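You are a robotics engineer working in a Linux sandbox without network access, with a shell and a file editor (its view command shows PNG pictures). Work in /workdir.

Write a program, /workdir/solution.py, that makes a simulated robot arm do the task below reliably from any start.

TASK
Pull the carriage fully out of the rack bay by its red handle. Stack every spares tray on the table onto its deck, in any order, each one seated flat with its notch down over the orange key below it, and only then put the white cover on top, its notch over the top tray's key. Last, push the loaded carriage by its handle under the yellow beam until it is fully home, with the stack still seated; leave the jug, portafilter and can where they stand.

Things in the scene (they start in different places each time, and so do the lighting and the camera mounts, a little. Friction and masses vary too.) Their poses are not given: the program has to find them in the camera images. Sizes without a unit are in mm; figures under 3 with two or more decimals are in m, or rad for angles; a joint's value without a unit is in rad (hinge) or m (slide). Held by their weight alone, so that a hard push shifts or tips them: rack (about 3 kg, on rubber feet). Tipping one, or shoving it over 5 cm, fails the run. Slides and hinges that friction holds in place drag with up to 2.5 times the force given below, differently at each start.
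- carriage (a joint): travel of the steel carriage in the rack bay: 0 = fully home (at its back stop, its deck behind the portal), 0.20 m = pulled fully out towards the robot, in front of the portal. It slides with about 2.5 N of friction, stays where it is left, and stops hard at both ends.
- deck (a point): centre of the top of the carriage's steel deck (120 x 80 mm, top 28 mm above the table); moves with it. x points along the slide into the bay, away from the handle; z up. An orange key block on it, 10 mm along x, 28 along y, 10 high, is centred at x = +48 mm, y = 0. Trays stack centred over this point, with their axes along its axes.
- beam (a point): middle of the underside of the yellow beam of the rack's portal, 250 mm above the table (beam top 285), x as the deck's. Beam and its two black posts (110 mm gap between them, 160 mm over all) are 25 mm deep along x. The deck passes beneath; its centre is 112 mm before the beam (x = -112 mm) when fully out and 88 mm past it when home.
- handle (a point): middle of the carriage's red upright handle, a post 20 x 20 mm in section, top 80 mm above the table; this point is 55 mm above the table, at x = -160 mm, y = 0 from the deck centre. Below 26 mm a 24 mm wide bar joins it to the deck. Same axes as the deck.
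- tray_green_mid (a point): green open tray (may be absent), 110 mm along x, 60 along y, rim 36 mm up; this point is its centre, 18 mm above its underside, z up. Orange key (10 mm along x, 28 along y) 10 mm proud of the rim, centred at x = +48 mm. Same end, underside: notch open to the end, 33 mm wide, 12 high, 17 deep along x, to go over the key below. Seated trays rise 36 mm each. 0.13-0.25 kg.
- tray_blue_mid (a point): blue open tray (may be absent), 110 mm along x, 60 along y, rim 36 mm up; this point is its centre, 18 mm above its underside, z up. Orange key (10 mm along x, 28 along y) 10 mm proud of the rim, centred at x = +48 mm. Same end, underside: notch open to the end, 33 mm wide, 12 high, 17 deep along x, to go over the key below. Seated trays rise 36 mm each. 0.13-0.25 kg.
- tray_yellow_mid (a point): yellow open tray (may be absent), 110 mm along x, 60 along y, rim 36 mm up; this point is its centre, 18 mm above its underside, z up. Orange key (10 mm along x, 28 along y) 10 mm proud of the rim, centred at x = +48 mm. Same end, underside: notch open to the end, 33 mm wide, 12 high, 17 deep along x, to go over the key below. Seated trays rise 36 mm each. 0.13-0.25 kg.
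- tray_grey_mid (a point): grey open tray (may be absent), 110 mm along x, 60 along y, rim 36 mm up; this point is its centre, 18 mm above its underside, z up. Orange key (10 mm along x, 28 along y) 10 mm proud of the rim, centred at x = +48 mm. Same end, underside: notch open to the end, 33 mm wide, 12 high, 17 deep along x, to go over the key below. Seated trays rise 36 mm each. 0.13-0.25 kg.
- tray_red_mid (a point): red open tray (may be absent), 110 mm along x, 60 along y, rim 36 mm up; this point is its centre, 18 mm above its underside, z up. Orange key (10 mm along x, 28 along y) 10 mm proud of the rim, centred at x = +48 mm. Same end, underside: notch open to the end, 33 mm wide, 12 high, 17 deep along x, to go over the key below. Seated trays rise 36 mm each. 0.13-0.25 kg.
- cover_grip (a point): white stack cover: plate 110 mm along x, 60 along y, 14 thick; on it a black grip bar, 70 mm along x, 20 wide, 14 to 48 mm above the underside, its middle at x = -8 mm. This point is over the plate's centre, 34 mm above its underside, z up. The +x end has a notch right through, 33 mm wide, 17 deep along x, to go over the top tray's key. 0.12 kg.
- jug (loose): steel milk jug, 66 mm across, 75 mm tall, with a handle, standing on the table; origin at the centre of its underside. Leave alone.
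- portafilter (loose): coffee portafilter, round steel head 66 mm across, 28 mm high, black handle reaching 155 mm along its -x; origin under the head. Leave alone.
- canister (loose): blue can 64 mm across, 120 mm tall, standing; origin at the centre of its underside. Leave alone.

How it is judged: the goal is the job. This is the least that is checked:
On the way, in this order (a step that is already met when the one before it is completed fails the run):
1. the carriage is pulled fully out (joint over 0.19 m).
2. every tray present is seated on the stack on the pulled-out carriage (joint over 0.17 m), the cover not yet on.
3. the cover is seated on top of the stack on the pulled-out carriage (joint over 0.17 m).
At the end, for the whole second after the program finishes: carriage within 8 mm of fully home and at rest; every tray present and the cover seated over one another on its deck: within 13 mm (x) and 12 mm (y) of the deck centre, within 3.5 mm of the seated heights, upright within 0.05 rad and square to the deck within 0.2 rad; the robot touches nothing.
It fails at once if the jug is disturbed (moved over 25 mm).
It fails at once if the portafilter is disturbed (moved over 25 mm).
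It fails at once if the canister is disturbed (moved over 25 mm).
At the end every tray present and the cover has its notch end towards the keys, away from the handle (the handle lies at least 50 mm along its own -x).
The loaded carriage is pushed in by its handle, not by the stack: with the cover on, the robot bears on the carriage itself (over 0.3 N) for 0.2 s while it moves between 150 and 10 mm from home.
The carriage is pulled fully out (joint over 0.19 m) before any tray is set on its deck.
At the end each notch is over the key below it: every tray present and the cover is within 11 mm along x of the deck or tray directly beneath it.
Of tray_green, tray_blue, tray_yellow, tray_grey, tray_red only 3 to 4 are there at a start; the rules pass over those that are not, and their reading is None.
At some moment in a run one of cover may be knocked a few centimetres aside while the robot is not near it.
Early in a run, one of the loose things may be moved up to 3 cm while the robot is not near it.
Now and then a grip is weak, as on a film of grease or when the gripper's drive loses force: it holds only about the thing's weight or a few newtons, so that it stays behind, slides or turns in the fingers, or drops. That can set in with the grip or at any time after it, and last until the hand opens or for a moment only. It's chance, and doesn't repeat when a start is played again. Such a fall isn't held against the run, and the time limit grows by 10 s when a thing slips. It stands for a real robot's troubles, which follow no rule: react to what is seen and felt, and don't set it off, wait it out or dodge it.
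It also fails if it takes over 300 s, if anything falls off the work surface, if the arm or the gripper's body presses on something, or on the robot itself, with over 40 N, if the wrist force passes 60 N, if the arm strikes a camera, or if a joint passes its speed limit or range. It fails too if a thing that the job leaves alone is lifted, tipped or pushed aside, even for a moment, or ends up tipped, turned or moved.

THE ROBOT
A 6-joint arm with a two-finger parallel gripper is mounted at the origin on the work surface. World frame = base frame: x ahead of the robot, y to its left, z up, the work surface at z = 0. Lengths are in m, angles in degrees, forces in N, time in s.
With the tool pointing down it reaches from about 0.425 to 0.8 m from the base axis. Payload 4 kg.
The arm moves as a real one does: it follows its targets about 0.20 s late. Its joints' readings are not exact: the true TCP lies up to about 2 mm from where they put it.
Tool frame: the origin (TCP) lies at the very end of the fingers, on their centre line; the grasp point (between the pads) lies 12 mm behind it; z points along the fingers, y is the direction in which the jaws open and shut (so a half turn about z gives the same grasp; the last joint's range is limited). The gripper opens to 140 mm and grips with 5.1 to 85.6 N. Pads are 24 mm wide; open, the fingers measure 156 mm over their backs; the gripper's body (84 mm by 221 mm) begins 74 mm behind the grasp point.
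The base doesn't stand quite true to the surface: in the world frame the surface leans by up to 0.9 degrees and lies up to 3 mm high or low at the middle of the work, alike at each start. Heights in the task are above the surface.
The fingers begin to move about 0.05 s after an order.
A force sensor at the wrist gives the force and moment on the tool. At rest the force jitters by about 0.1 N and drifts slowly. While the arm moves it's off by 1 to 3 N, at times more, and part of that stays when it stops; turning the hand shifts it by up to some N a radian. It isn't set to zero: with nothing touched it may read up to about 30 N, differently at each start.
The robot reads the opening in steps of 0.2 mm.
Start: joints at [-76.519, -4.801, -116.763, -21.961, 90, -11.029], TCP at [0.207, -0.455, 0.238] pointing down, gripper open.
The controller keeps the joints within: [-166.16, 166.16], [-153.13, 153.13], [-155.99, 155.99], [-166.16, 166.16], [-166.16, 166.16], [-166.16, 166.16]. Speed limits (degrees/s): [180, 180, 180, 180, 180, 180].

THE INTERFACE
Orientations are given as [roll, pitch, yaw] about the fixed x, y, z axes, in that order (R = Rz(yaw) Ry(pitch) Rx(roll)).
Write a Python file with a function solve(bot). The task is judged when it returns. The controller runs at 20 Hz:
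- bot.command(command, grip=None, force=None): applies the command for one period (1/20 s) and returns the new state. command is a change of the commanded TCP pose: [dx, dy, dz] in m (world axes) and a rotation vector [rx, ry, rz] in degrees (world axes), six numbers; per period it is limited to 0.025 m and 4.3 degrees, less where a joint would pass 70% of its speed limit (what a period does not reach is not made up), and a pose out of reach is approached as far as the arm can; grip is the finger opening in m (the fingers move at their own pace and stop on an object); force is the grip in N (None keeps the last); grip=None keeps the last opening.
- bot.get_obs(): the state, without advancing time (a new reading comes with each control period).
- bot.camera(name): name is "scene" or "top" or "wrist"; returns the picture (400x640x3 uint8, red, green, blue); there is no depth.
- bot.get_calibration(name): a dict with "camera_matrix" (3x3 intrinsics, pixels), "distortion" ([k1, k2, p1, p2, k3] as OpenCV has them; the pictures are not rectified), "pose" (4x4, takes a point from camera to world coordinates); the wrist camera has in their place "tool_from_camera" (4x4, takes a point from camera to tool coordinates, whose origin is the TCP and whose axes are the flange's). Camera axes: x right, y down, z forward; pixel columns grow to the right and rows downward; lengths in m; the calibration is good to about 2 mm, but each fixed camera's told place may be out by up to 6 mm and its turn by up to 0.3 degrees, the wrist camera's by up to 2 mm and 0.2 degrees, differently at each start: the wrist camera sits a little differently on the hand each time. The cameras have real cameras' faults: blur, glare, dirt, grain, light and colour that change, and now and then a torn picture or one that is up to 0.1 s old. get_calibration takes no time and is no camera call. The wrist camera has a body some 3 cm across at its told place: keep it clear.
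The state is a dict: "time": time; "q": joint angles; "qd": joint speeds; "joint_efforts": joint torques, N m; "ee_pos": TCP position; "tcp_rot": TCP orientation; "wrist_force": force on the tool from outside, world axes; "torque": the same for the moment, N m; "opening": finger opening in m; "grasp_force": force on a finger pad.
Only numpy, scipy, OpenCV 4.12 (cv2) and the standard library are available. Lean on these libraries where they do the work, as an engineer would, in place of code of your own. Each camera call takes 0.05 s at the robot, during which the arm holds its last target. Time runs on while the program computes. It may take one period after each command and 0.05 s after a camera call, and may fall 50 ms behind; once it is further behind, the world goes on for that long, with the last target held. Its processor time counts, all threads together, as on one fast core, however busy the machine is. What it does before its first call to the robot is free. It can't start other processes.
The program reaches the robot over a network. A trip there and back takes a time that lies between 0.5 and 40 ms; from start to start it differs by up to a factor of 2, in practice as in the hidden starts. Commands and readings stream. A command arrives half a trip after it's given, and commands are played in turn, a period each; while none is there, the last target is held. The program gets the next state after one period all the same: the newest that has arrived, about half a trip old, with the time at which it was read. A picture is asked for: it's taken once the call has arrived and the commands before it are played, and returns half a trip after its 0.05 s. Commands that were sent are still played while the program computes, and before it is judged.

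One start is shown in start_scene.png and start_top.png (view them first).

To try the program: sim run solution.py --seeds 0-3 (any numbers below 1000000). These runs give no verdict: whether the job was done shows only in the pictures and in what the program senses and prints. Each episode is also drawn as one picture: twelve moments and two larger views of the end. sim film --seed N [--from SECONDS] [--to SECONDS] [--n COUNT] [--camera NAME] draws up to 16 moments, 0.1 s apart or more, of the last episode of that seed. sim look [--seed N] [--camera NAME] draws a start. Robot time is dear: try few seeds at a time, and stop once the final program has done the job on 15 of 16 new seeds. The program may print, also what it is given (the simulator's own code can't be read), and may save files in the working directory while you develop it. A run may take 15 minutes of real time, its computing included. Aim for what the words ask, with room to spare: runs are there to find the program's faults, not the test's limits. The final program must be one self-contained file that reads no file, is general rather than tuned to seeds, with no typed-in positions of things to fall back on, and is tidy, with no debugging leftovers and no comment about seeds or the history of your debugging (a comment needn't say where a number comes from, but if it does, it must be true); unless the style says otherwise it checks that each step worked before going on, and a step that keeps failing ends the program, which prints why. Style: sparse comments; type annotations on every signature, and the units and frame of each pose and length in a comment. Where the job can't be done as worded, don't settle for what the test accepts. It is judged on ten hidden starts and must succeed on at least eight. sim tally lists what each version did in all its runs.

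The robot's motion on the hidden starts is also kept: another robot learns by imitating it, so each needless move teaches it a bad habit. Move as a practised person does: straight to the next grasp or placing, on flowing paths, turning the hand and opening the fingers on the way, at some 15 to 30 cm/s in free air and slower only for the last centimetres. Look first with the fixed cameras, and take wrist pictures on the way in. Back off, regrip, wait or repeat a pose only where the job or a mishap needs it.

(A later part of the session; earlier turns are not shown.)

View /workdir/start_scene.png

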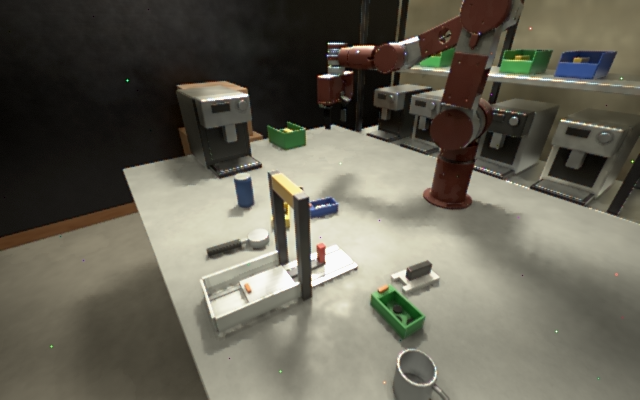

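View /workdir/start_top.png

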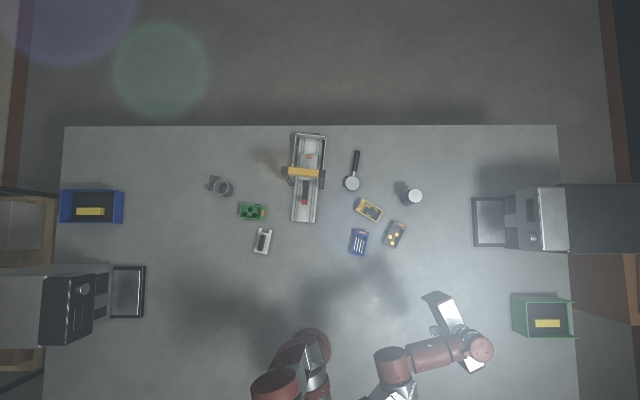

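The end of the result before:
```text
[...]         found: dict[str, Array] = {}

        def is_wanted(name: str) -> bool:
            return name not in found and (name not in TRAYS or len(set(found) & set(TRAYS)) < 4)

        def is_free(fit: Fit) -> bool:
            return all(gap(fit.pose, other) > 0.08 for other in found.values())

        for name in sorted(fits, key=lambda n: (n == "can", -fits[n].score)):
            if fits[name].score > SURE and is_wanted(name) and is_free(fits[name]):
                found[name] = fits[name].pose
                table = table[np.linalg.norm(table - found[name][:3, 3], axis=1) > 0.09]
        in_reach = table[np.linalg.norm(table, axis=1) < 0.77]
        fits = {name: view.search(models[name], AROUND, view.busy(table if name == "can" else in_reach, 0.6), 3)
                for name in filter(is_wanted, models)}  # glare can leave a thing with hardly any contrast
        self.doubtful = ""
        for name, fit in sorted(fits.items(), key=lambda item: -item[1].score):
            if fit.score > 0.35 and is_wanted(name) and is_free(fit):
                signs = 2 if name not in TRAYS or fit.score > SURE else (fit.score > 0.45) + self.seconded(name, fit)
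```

View /workdir/e.png

```bash
cd /workdir && sed -n 700,1020p solution.py
```

```bash
cd /workdir && sed -n 1020,1311p solution.py
```

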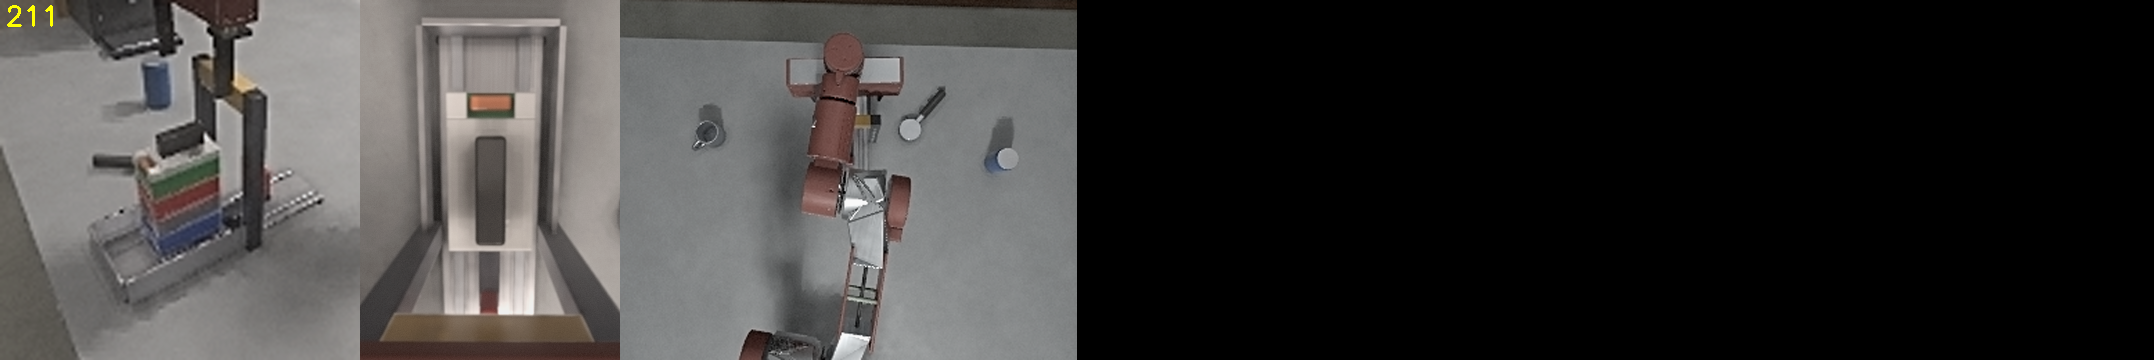

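```text
                signs = 2 if name not in TRAYS or fit.score > SURE else (fit.score > 0.45) + self.seconded(name, fit)
                if signs == 1 and len(set(found) & set(TRAYS)) == 3:
                    self.doubtful = name
                if signs:
                    found[name] = fit.pose
        return found

    def seconded(self, name: str, faint: Fit) -> bool:
        """Whether the scene camera bears out a tray that shows only faintly from above."""
        fit = self.fixed_view("scene").search(MODELS[name], [faint.pose], lattice((0.016, 0.016, 0), 0.008))
        return faint.score + fit.score > 0.92

    def look_around(self) -> None:
        """See from above whether the things on the table have been moved."""
        view = self.fixed_view()
        for name in set(self.loose) - self.astray:
            reach, turn = (0.08, 60) if name == "cover" else (0.032, 15)  # m, degrees
            fit = view.search(MODELS[name], [self.loose[name] @ pose(yaw=a) for a in range(-turn, turn + 1, 15)],
                              lattice((reach, reach, 0), 0.008))
            if fit.score > SURE:
                self.loose[name] = fit.pose
        can = view.search(CAN, [self.can], lattice((0.04, 0.04, 0), 0.008))
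        if can.score > SURE:
            self.can = can.pose

    def check_cover(self) -> None:
        """See from above that the cover is still seated; if not, it is loose again."""
        if "cover" not in self.stack:
            return
        seat = self.deck @ self.stack["cover"]
        for _ in range(3):
            fit = self.fixed_view().search(COVER_BAR, [seat], lattice((0.008, 0.008, 0), 0.008))
            if fit.score > 0.65 and is_on(fit.pose, seat, 0.012, 0.012, 7):
                return
        print("the cover does not look seated any more")
        self.unstack("cover")

    def see_carriage(self, reach: float) -> Array | None:
        """The deck's pose from the wrist, if it is within reach (m) along the slide of where it is thought to be."""
        view = self.wrist_view()
        rough = view.search(CARRIAGE, [self.deck], lattice((reach, 0.024, 0), 0.008) @ self.deck[:3, :3].T)
        fit = view.refine(CARRIAGE, rough.pose, (3, 4, 1.5, 0.3, 0.3, 2))
        return level(fit.pose, self.deck[2, 3]) if rough.score > 0.5 and fit.score > 0.45 else None

    def see_on_table(self, name: str) -> Array | None:
        """The pose of a thing that lies on the table below the hand."""
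        view, model, known = self.wrist_view(), MODELS[name], self.loose[name]
        rough = view.search(model, [known @ pose(yaw=a + b) for a in (0, 180) for b in range(-45, 46, 15)],
                            lattice((0.056, 0.056, 0), 0.008), 2)
        fit = view.refine(model, rough.pose, (3, 3, 4, 0.7, 0.7, 3))
        as_expected = is_on(rough.pose, level(known, 0), 0.015, 0.015, 10)
        if rough.score < 0.45 or (rough.score + fit.score < LIKELY + 0.1 and not as_expected):
            return known if view.dark else None
        return level(fit.pose if fit.score > 0.5 else rough.pose, 0)

    def see_astray(self, name: str, near: Array) -> Fit:
        """The best fit (see View.settle) of a thing that has come to rest anyhow near a pose below the hand."""
        view = self.wrist_view()
        for _ in range(3):
            view = self.wrist_view() if view.dark else view
        around = lattice((0.16, 0.16, 0), 0.008) + (*near[:2, 3], 0)
        levels = [around[self.rails().distance(around) > 0]]
        if gap(near, self.deck) < 0.16:
            levels.append(lattice((0.056, 0.056, 0), 0.008) + (*self.deck[:2, 3], self.seat()[2, 3]))
        tilts = list(product((0, -18, 18), (0, -15, 15, -30, 30)))
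        best = Fit(near, 0.0)
        for (model, lying), places in product([(MODELS[name], np.eye(4)), *OVERTURNED[name]], levels):
            view.blurred.clear()
            rough = view.search(model, AROUND, view.in_sight(places), 2).pose
            fits = [view.settle(model, rough @ pose(yaw=a), tilts[:1]) for a in (0, 180)]
            if model is MODELS[name] and fits[0].score < CLEAR:
                fits += [view.settle(model, pose((0, 0, z)) @ rough, tilts) for z in (0, 0.015)]
            for fit in fits:
                if fit.score - doubt(model) > best.score and fit.pose[2, 3] > -0.012:
                    best = Fit(fit.pose @ lying, fit.score - doubt(model))
            if best.score > CLEAR and model is MODELS[name]:
                break
        return best

    def see_held(self, name: str, guess: Array) -> Array | None:
        """The held thing's pose in the hand frame; it may have slid down or turned between the pads."""
        model, slack = BETWEEN_FINGERS[name], (3, self.mount_slack, 3, 0.3, 2, 0.3)

        def merit(fit: Fit) -> float:
            risen = max(fit.pose[2, 3] - guess[2, 3] - 0.002, 0)  # m; a load cannot slide upwards
            return fit.score - 40 * risen - 0.008 * tilt_of(inv(guess) @ fit.pose)

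        def best(starts: Sequence[Array]) -> Fit:
            return max((view.align(model, start @ guess, slack) for start in starts), key=merit)

        for _ in range(3):
            view = self.wrist_view(in_hand=True)
            fit = best([pose((x, 0, z)) for x, z in ((0, 0), (0.002, 0), (-0.002, 0), (0, -0.003))])
            if merit(fit) < 0.6:
                if view.dark:
                    continue
                moved = best([pose((0, 0, z), pitch=a) for z in (0, -0.007, -0.014) for a in (-12, -6, 0, 6, 12, 18)])
                fit = moved if merit(moved) > merit(fit) + 0.1 else fit
            if fit.score > 0.5:
                if merit(fit) > 0.6:  # the jaws centre the load, so an offset is the camera's
                    self.mount[1, 3] -= 0.7 * fit.pose[1, 3]
                    self.mount_slack = max(self.mount_slack / 2, 0.4)
                sag = fit.pose[2, 3] - guess[2, 3]
                trusted = sag if sag < -0.006 else min(0.6 * sag, 0.002)  # a small one is partly noise
                return pose((0, -fit.pose[1, 3], trusted - sag)) @ fit.pose
            self.arm.brake()
        return guess if view.dark else None

    def see_at(self, model: Model, seat: Array, rows: int = HAND_ROW) -> Array | None:
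        """The pose of a thing on the stack, from the wrist, if it is about on the seat."""
        view = self.wrist_view(rows=rows)
        rough = view.search(model, [seat], lattice((0.008, 0.008, 0), 0.008))
        near, far = (view.refine(model, start, (3, 1.5, 1.1, 0.6, 1.6, 1.5)) for start in (seat, rough.pose))
        fit = far if far.score > near.score + 0.08 else near
        if fit.score > 0.45:
            return fit.pose
        return seat if view.dark else rough.pose if rough.score > 0.6 else None

    # Moving

    def seat(self) -> Array:
        """Where the next thing's underside belongs."""
        below = [frame for name, frame in self.stack.items() if name != "cover"]
        return self.deck @ (below[-1] @ pose((0, 0, TRAY_RISE)) if below else pose((-0.002, 0, 0)))

    def rails(self) -> Block:
        """The strip of table that the rack and the carriage's handle take up."""
        return Block(self.portal, (0.29, 0.04), 0.02)

    def blocks(self, without: str = "") -> list[Block]:
        seat = self.seat()
        out = [Block(self.portal, (0.0125, 0.08), 0.285), Block(self.can, (0.033, 0.033), 0.12),
               Block(self.deck @ pose(HANDLE), (0.01, 0.01), self.deck[2, 3] + 0.052),
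               Block(seat, (0.057, 0.032), seat[2, 3] + 0.048 * ("cover" in self.stack)),
               Block(seat @ pose((0.048, 0, 0)), (0.007, 0.016), seat[2, 3] + KEY_HEIGHT)]
        return out + [Block(level(frame, 0), (0.059, 0.034), apply(frame, BOX)[:, 2].max())
                      for name, frame in self.loose.items() if name != without]

    def has_room(self, state: Array, opening: float, name: str) -> bool:
        """Whether the arm can take a hand state at the named thing, open by `opening` m, clear of all else."""
        frame = hand_frame(state)
        in_reach = abs(state[4]) < 10 or 0.45 < np.hypot(*apply(frame, WRIST)[:2]) < 0.78
        return in_reach and clearance(apply(frame, hand_shape(opening, 0)), self.blocks(without=name)) > 0.005

    def travel(self, goal: Array, hover: float, sink: float = 0.17, load: Array | None = None) -> int:
        """Plan a flowing move to a hand state, with a load (pose in the hand frame) if any; see route."""
        arm = self.arm
        for padding, share in ((0.012, 1), (0, 0.5)):  # the tighter outline is for the cramped space by the portal
            shape = hand_shape(max(arm.opening, arm.load_width, 0.09), padding)
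            if load is not None:
                shape = np.vstack([shape, apply(load, share * ring(0.055, 0.03, 0))])
            way = route(arm.goal, goal, hover, sink, shape, self.blocks(), -self.portal[:3, 0])
            if way is not None:
                steps, over = way
                arm.plan = overlay((0, arm.plan), (max(len(arm.plan) - 1, 0), steps))
                return over + len(arm.plan) - len(steps)
        raise Failed("there is no clear way for the hand")

    # The carriage

    def joint(self) -> float:
        """The carriage's travel from home, m."""
        return DECK_HOME - float(apply(inv(self.portal), self.deck[:3, 3])[0])

    def handle_state(self, ahead: float = 0) -> Array:
        """Hand state on the handle once moved `ahead` m; it leans back to keep the camera off the beam."""
        lean = 15 - 10 * (self.joint() - ahead) / TRAVEL
        return hand_state(self.deck @ pose(HANDLE + (ahead, 0, 0), pitch=-lean) @ pose(-PADS))

    def see_rack(self) -> None:
        """Refine the rack's pose from the wrist, keeping the carriage's travel as the top camera gave it."""
        seen = self.see_carriage(0.024)
        if seen is not None:
            self.portal, self.deck = seen @ inv(self.deck) @ self.portal, seen

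    def find_handle(self) -> None:
        """Bring the open fingers around the handle for the first time, and true up the top camera on it."""
        arm, expected = self.arm, apply(self.deck, HANDLE)
        arm.opening = HANDLE_OPENING
        short = np.r_[self.deck[:3, :3] @ (-0.03, 0, 0.03), 0, 0]  # well clear of the beam
        arm.run(self.travel(self.handle_state() + short, self.deck[2, 3] + 0.1, 0.14) + 2)
        self.see_rack()
        arm.aim(self.handle_state(), 0.12)
        arm.run(len(arm.plan) + 3)
        self.see_rack()
        arm.aim(self.handle_state(), ramp=0.1)
        error = pose(apply(self.deck, HANDLE) - expected)
        self.fixed["top"]["pose"], self.can = error @ self.fixed["top"]["pose"], error @ self.can
        self.loose = {name: error @ frame for name, frame in self.loose.items()}
        self.spots = dict(self.loose)

    def regain_handle(self) -> None:
        """After a slip, look for the handle, drawing back along the slide if it is out of sight."""
        arm = self.arm
        for attempt in range(TRIES):
            arm.arrive()
            seen = self.see_carriage(0.08)
            if seen is not None:
                self.deck = seen
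                arm.aim(self.handle_state(), 0.12)
                arm.arrive()
                return
            back = max(self.joint() - TRAVEL, -0.05)
            arm.aim(self.handle_state(back) + 0.03 * min(attempt + 1, 2) * UP, 0.15)
        raise Failed("the wrist camera does not show the handle")

    def comply(self) -> None:
        """Across the slide, let the target follow the hand and give way to the force like a soft spring."""
        arm, axis = self.arm, self.deck[:3, 0]
        error = arm.obs["ee_pos"] - arm.target[:3] + 0.0005 * (arm.force - self.unloaded)
        arm.add(np.r_[0.12 * (error - axis * (axis @ error)), 0, 0][None])

    def slide(self, sense: int) -> bool:
        """Grip the handle, move the carriage OUT or HOME, and let go; true if it has reached the stop."""
        arm, axis = self.arm, self.deck[:3, 0]
        self.unloaded = arm.force
        holding = arm.close(HANDLE_WIDTH, 25)
        distance = max(self.joint() if sense == HOME else TRAVEL - self.joint(), 0)
        pace, creep = (0.12, 0.011) if sense == HOME else (0.16, 0.015)  # m/s on the way and up to the stop
        brisk = stroke(np.array([max(distance - 0.002, 0)]), distance / pace, 0.5)[:, 0]
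        steps = np.r_[brisk, np.zeros(round(0.02 / (creep * PERIOD)))]
        steps[len(brisk) // 2:] = np.maximum(steps[len(brisk) // 2:], creep * PERIOD)
        arm.add(np.diff([self.handle_state(sense * s) for s in np.r_[0, np.cumsum(steps)]], axis=0))
        start, drags, stopped, moved = apply(arm.frame, PADS), [6.0] * 4, False, 0.0  # m, N
        while holding and not stopped and len(arm.plan) > 1:
            self.comply()
            arm.step()
            holding = arm.obs["opening"] > HANDLE_WIDTH - 0.003 and not arm.weak
            moved = sense * axis @ (apply(arm.frame, PADS) - start)
            drag = -sense * axis @ (arm.force - self.unloaded)
            stopped = drag > 18 or (moved > distance - 0.012 and drag > np.median(drags[-10:]) + 3.5)
            if holding and moved > 0.005:
                drags.append(drag)
                self.track.append(apply(arm.frame, PADS))
        arm.halt()
        arm.release(HANDLE_OPENING)
        self.deck = pose(axis * sense * moved) @ self.deck
        seen = self.see_carriage(0.024) if holding else None
        self.deck = self.deck if seen is None else seen
        end = 0.0 if sense == HOME else TRAVEL
        if not holding or sense * (end - self.joint()) < (-0.007 if stopped else 0.008):
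            return False
        track = np.array(self.track).reshape(-1, 3)
        if len(track) > 15:  # the jaws centre on the handle, so their track gives the slide's line best
            slope, cross = np.polyfit(track[:, 0], track[:, 1], 1)
            x, _, z = apply(self.deck, HANDLE)
            self.deck = pose((x, slope * x + cross, z), np.degrees(np.arctan(slope))) @ pose(-HANDLE)
        self.portal = self.deck @ pose((end - DECK_HOME, 0, -DECK_HEIGHT))
        return True

    def move_carriage(self, sense: int) -> None:
        """With the fingers around the handle, take the carriage to a stop."""
        self.track = []
        for _ in range(TRIES):
            if self.slide(sense):
                return
            print("the grip on the handle failed; taking it again")
            self.regain_handle()
        raise Failed("the carriage does not reach its stop")

    # The stack

    def unstack(self, name: str) -> None:
        self.loose[name] = self.deck @ self.stack.pop(name)
        self.astray.add(name)
        self.shaken = True

    def grasp_state(self, name: str) -> Array:
        """The plainest hand state on a loose thing that keeps the hand clear of everything else."""
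        thing, grip = self.loose[name], GRIPS[name]
        if abs(thing[2, 1]) > 0.42 or thing[2, 2] < 0.5:
            raise Awkward
        options = product((0, -0.008, 0.008, -0.025, 0.02), (0, -12, 12, -24, 24, 180, 160, -160), (0, 20))
        for shift, turn, lean in sorted(options, key=lambda o: 1500 * abs(o[0]) + min(abs(o[1]), 60) + 2 * o[2]):
            pitch = pitch_of(thing @ pose(yaw=turn)) - lean
            hand = pose(apply(thing, PADS + (shift, 0, grip.height)), yaw_of(thing) + turn, pitch) @ pose(-PADS)
            hand[2, 3] = max(hand[2, 3], 0.01)
            state = hand_state(hand)
            if abs(wrap(state[3] - yaw_of(hand))) < 8 and self.has_room(state, grip.opening, name):
                return state
        raise Awkward

    def locate(self, name: str) -> None:
        """Look from close above for a thing that has fallen or been knocked."""
        arm, near = self.arm, self.loose.pop(name)
        for attempt in range(TRIES):
            surface = self.seat()[2, 3] if gap(near, self.deck) < 0.07 else 0
            goal = hand_state(pose((*near[:2, 3], surface + 0.125), arm.goal[3]) @ pose((-0.035, 0, 0)))
            while clearance(apply(hand_frame(goal), hand_shape(0.14, 0.012)), self.blocks()) < 0.012:
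                goal += 0.01 * UP
            arm.run(min(self.travel(goal, goal[2]), 10))
            arm.opening = 0.14
            arm.arrive()
            fit = self.see_astray(name, near)
            if (fit.score > CLEAR and tilt_of(fit.pose) < 45) or (fit.score > LIKELY and gap(fit.pose, near) < 0.04):
                flat = tilt_of(fit.pose) < 6 and fit.pose[2, 3] < 0.012
                self.loose[name] = level(fit.pose, 0) if flat else fit.pose
                self.shaken |= gap(fit.pose, self.deck) < 0.16
                return
            near = fit.pose if fit.score > LIKELY + 0.15 and attempt % 2 == 0 else self.search_table(name)
        raise Failed(f"{label(name)} is not to be found")

    def search_table(self, name: str) -> Array:
        """Draw the hand back and find the likeliest place of a lost thing with the top camera."""
        park = hand_state(self.deck @ pose((self.joint() - TRAVEL + HANDLE[0], 0, 0.22)))
        self.travel(park, park[2])
        self.arm.arrive(0.01)
        view = self.fixed_view(count=3)
        taken = [self.rails(), *self.blocks(without=name)]
        places = WORKSPACE[np.linalg.norm(WORKSPACE, axis=1) > 0.425]  # within the arm's reach
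        places = view.busy(places[np.all([block.distance(places) > 0.02 for block in taken], 0)], 0.3)
        fits = [view.search(MODELS[name], AROUND, places, 3),
                view.search(MODELS[name], AROUND, lattice((0.056, 0.056, 0), 0.008) + self.seat()[:3, 3])]
        if max(fit.score for fit in fits) < 0.7:  # things turn over by falling off the stack
            places = places[np.linalg.norm(places - self.deck[:3, 3], axis=1) < 0.3]
            for model, _ in OVERTURNED[name]:
                fit = view.search(model, AROUND, places, 2)
                fits.append(Fit(fit.pose, fit.score - doubt(model)))
        return max(fits, key=lambda f: f.score).pose

    def miss(self, name: str) -> None:
```

```text
    def miss(self, name: str) -> None:
        """Open the empty fingers and have the thing looked for afresh."""
        print(f"{label(name)} is not where it was taken to be")
        self.arm.release(min(max(self.arm.obs["opening"] + 0.02, GRIPS[name].opening), 0.14))
        if name in self.astray:  # the wrist camera has been misled
            self.loose[name] = level(self.search_table(name), 0)
        self.astray.add(name)

    def feel_down(self, goal: Array) -> None:
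        """Bring the open fingers to a hand state on a thing that may be leaning on something."""
        self.travel(goal + 0.035 * UP, goal[2] + 0.06, 0.12)
        self.arm.arrive(0.01)
        self.arm.touch_down(goal[2] + 0.004, firm=5)

    def retrieve(self, name: str) -> None:
        """Take an overturned or hemmed-in thing by its ends to a free spot, turning it towards upright."""
        arm, thing = self.arm, self.loose[name]
        options = []
        for turn, lean in product((90, -90), range(-30, 31, 15)):
            across = thing @ pose(yaw=turn)
            hand = pose(apply(thing, np.array([0, 0, 0.014])), yaw_of(across, 1) - 90, -lean) @ pose(-PADS)
            hand[2, 3] = max(hand[2, 3], 0.006 + 0.0002 * abs(lean))
            state = hand_state(hand)
            tilt_left = max(abs(wrap(lean + pitch_of(across))) - MAX_LEAN, 0)
            if abs(wrap(state[3] - yaw_of(hand))) < 6 and self.has_room(state, 0.14, name):
                options.append((tilt_left + 0.3 * abs(lean) + 0.03 * abs(state[3] - arm.goal[3]), state))
        if not options:
            raise Failed(f"there is no room to grip {label(name)}")
        arm.opening = 0.14
        self.astray.add(name)
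        self.feel_down(min(options, key=lambda o: o[0])[1])
        arm.close(0.093, 30)  # or the full length, unless a finger enters the cover's notch
        if arm.obs["opening"] < 0.087:
            self.miss(name)
            return
        arm.load_width = arm.obs["opening"]
        self.set_down(name, inv(arm.frame) @ self.loose.pop(name))

    def pick(self, name: str) -> bool:
        """Grip a loose thing; true if it is between the fingers."""
        arm, grip, goal = self.arm, GRIPS[name], self.grasp_state(name)
        if name in self.astray:
            arm.opening = grip.opening + 0.008
            self.feel_down(goal)
            return arm.close(grip.width, 30)
        if np.linalg.norm(goal - arm.goal) < 0.001:
            return arm.close(grip.width, 30)
        for hover in (0.1, 0.06, 0.06):  # m above the grasp
            over = self.travel(goal, goal[2] + hover)
            arm.run(min(over, 8))
            arm.opening = grip.opening
            arm.run(max(over - 8, 0) + 2 * (hover > 0.06))
            seen = self.see_on_table(name)
            if seen is None:
                arm.brake()
                arm.arrive()
                seen = self.see_on_table(name)
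                if seen is None:
                    return False
            self.loose[name] = seen
            goal = self.grasp_state(name)
            change = goal - arm.goal
            if np.linalg.norm(change[:2]) < 0.014 and np.linalg.norm(change[3:]) < 10:
                arm.aim(goal, 0.17, 0.25)
                arm.arrive(0.005)
                return arm.close(grip.width, 30)
            arm.brake()
        return False

    def is_lifted(self, name: str) -> bool:
        return self.arm.frame[2, 3] > GRIPS[name].height + 0.008

    def loosen(self, name: str, held: Array) -> None:
        """Let go of a load (pose in the hand frame) that has not left the table, ready to grip it again."""
        arm = self.arm
        self.loose[name] = level(arm.frame @ held, 0)
        arm.halt()
        arm.release(GRIPS[name].opening)
        arm.aim(self.grasp_state(name), 0.1, 0.2)
        arm.arrive(0.004)

    def set_down(self, name: str, held: Array) -> None:
        """Put the load (pose in the hand frame) on a free spot of the table, to be gripped afresh."""
        arm, grip = self.arm, GRIPS[name]
        arm.brake()
        free = [spot for spot in self.spots.values() if all(gap(spot, other) > 0.12 for other in self.loose.values())]
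        options = []
        for spot, turn in product(free or [self.spots[name]], (0, 180, 90, -90)):
            placed = spot @ pose(yaw=turn)
            goal = hand_state(placed @ inv(held))
            goal[2] = grip.height
            far_out = apply(hand_frame(goal), WRIST)[0] * abs(goal[4]) / 15  # a leaning hand hangs low on that side
            cramped = not self.has_room(goal, 0.14, name)
            unhandy = abs(wrap(hand_state(placed)[3] - yaw_of(placed))) > 1  # beyond the last joint's range
            options.append(((cramped, unhandy, gap(spot, arm.frame) + 0.2 * (turn != 0) + far_out), goal))
        goal = min(options, key=lambda o: o[0])[1]
        goal[2] = 0.055
        self.travel(goal, goal[2] + 0.02, 0.15, level(held, -0.045))
        arm.arrive(0.01)
        arm.touch_down(min(grip.height, abs(held[2, 3])), firm=10)
        self.loose[name] = level(arm.frame @ held, 0)
        arm.release(min(arm.obs["opening"] + 0.03, 0.14))

    def place_state(self, held: Array, above: float) -> Array:
        """Hand state that has the load (pose in the hand frame) `above` m over its seat.

        The hand leans to level a load that hangs notch down; the beam does not let it lean the other way.
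        """
        pitch = pitch_of(held)
        lean = pitch * (pitch > 4)
        droop = 0.055 * max(np.sin(np.radians(abs(pitch - lean) - 2.5)), 0)  # of the lower end
        return hand_state(self.seat() @ pose((0, 0, above + droop)) @ inv(pose(held[:3, 3] * (1, 0, 1), pitch=lean)))

    def can_stack(self, name: str, held: Array) -> bool:
        """Whether a load (pose in the hand frame) sits in the fingers so that it can be put on its seat."""
        x, _, z = held[:3, 3]
        return (held[0, 0] > 0 and -8 < pitch_of(held) < 20 and -0.026 < x < 0.016 and z > -GRIPS[name].height - 0.016
                and all(self.has_room(self.place_state(held, above), 0.09, name) for above in (0, 0.04)))

    def inspect_stack(self, load: str, held: Array) -> bool:
        """With the load held to one side, measure what it is to go on; false if that has to be restacked."""
        seat = self.seat()
        side = np.sign(apply(inv(seat), self.arm.frame[:3, 3])[1]) or 1
        goal = self.place_state(held, 0.03) + np.r_[seat[:3, 1] * side * 0.075, 0, 0]
        self.travel(goal, goal[2], 0.1, held)
        self.arm.arrive()
        self.see_held(load, held)
        name = next(reversed(self.stack), "")
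        for _ in range(3):
            below = self.deck @ self.stack[name] if name else self.deck
            seen = self.see_at(MODELS[name] if name else DECK, below, FINGER_ROW)
            if seen is None:
                continue
            seen_level = level(seen, below[2, 3])
            if not name:
                self.portal, self.deck = seen_level @ inv(self.deck) @ self.portal, seen_level
                return True
            if is_on(seen, level(self.deck, below[2, 3]), 0.01, 0.008, 7):
                self.stack[name] = inv(self.deck) @ seen_level
                return True
        if name:
            print(f"{label(name)} has been shifted on the stack")
            self.unstack(name)
        return not name

    def lower(self, name: str, held: Array) -> tuple[Array, float | None]:
        """Carry the load over its seat and lower it until it lands.

        Returns its pose in the hand frame and how far (m) above the seat it landed, None if it needs a new grip.
        """
        arm = self.arm
        start = self.place_state(held, KEY_HEIGHT + 0.002)
        weak, steady = 0, True  # periods for which the grip has been weak; whether it never was
        for _ in range(self.travel(start, start[2] + 0.018, 0.1, held)):
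            arm.step()
            weak, steady = (weak + 1) * arm.weak, steady and not arm.weak
            if weak > 2 * self.is_lifted(name) and gap(arm.frame, self.deck) > 0.13:
                return held, None
        seen = self.see_held(name, held)
        held = held if seen is None else seen
        if (seen is None and not steady) or not self.can_stack(name, held):
            return held, None
        arm.aim(self.place_state(held, KEY_HEIGHT + 0.002), 0.1, 0.2)
        arm.run(len(arm.plan) - 2)
        height = arm.touch_down(self.place_state(held, 0)[2])
        seen = self.see_held(name, held) if height > SEATED else None  # it may only have slid down in the fingers
        return (held, height) if seen is None else (seen, height + seen[2, 3] - held[2, 3])

    def stack_held(self, name: str) -> None:
        """Seat the gripped thing on the stack, or else leave it loose for another try."""
        arm, grip = self.arm, GRIPS[name]
        held = inv(arm.frame) @ self.loose.pop(name)
        arm.load_width = grip.width
        if arm.obs["opening"] > grip.width + 0.001:
            print(f"{label(name)} sits askew in the fingers")
            self.set_down(name, held)
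            return
        held = pose(held[:3, 3] * (1, 0, 1), 180 * (held[0, 0] < 0), pitch_of(held))
        for _ in range(3):
            inspect = self.shaken and self.joint() > TRAVEL / 2  # behind the portal there is no room for it
            if not self.can_stack(name, held) or (inspect and not self.inspect_stack(name, held)):
                break
            held, height = self.lower(name, held)
            if height is None:
                print(f"the grip on {label(name)} is not sound")
                break
            self.shaken = True
            if height > SEATED:
                print(f"{label(name)} landed {height * 1000:.0f} mm too high")
                continue
            seat = self.seat()
            arm.release(grip.opening, self.look_around)
            self.stack[name] = inv(self.deck) @ seat @ pose((0, 0, 0.6 * np.clip(height, -0.003, 0.005)))
            for _ in range(3):
                seen = self.see_at(BETWEEN_FINGERS[name], seat)
                if seen is not None and is_on(seen, seat, 0.0065, 0.004, 3):
                    self.shaken = False
                    return
            print(f"{label(name)} does not look seated")
            self.unstack(name)
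            return
        if self.is_lifted(name) or not self.can_stack(name, held):
            self.set_down(name, held)
        else:
            self.loosen(name, held)

    def take(self, name: str) -> None:
        """Grip a loose thing and stack it, or bring it to where that can be done."""
        try:
            if self.pick(name):
                self.astray.discard(name)
                self.stack_held(name)
            else:
                self.miss(name)
        except Awkward:
            print(f"{label(name)} is overturned or hemmed in; taking it by its ends")
            self.retrieve(name)

    def is_there(self, name: str) -> bool:
        """Look at a doubtful tray from a safe height."""
        goal = hand_state(level(self.loose[name], 0.135))
        self.travel(goal, goal[2])
        self.arm.arrive(0.01)
        return any(self.see_on_table(name) is not None for _ in range(2))

    def fetch(self, name: str) -> None:
        """One try at getting a loose thing onto the stack."""
        arm = self.arm
        if name == self.doubtful:
            self.doubtful = ""
            if not self.is_there(name):
                del self.loose[name], self.spots[name]
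                return
        if name in self.astray:
            self.locate(name)
            if (name != "cover" or len(self.loose) == 1) and is_on(self.loose[name], self.seat(), 0.005, 0.003, 3):
                self.stack[name] = inv(self.deck) @ level(self.loose.pop(name), self.seat()[2, 3])
                self.astray.discard(name)
                self.shaken = False
                return
            if self.loose[name][2, 3] == 0 and gap(self.loose[name], self.deck) > 0.16:
                self.astray.discard(name)
        try:
            self.take(name)
        except Dropped:
            print(f"{label(name)} has slipped out of the fingers")
            self.loose[name] = level(arm.frame, 0)
            self.astray.add(name)
            arm.brake()
            arm.release(GRIPS[name].opening)

    def load(self) -> None:
        """Stack the trays, the farthest first while the stack is low, and then the cover."""
        tries: Counter[str] = Counter()
        while self.loose:
            name = max(self.loose, key=lambda n: (n in self.astray, n != "cover", gap(self.loose[n], self.deck)))
            tries[name] += 1
            if tries[name] > 2 * TRIES:
                raise Failed(f"{label(name)} cannot be seated on the stack")
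            self.fetch(name)

    def push_home(self) -> None:
        """Go to the handle and, if the cover is still seated, push the carriage home."""
        self.arm.opening = HANDLE_OPENING
        self.travel(self.handle_state(), self.deck[2, 3] + 0.08)
        self.arm.arrive(0.005)
        self.check_cover()
        if not self.loose:
            self.move_carriage(HOME)

    def run(self) -> None:
        self.survey()
        self.find_handle()
        self.move_carriage(OUT)
        for _ in range(TRIES):
            self.load()
            if self.joint() > 0.004:
                self.push_home()
                self.check_cover()
            if not self.loose:
                return
        raise Failed("the cover does not stay seated")


def solve(bot: Any) -> None:
    cv2.setNumThreads(1)
    job = Job(bot)
    try:
        job.run()
        print(f"done: {', '.join(job.stack)} stacked and the carriage home")
    except Failed as error:
        print(f"stopped: {error}")
```

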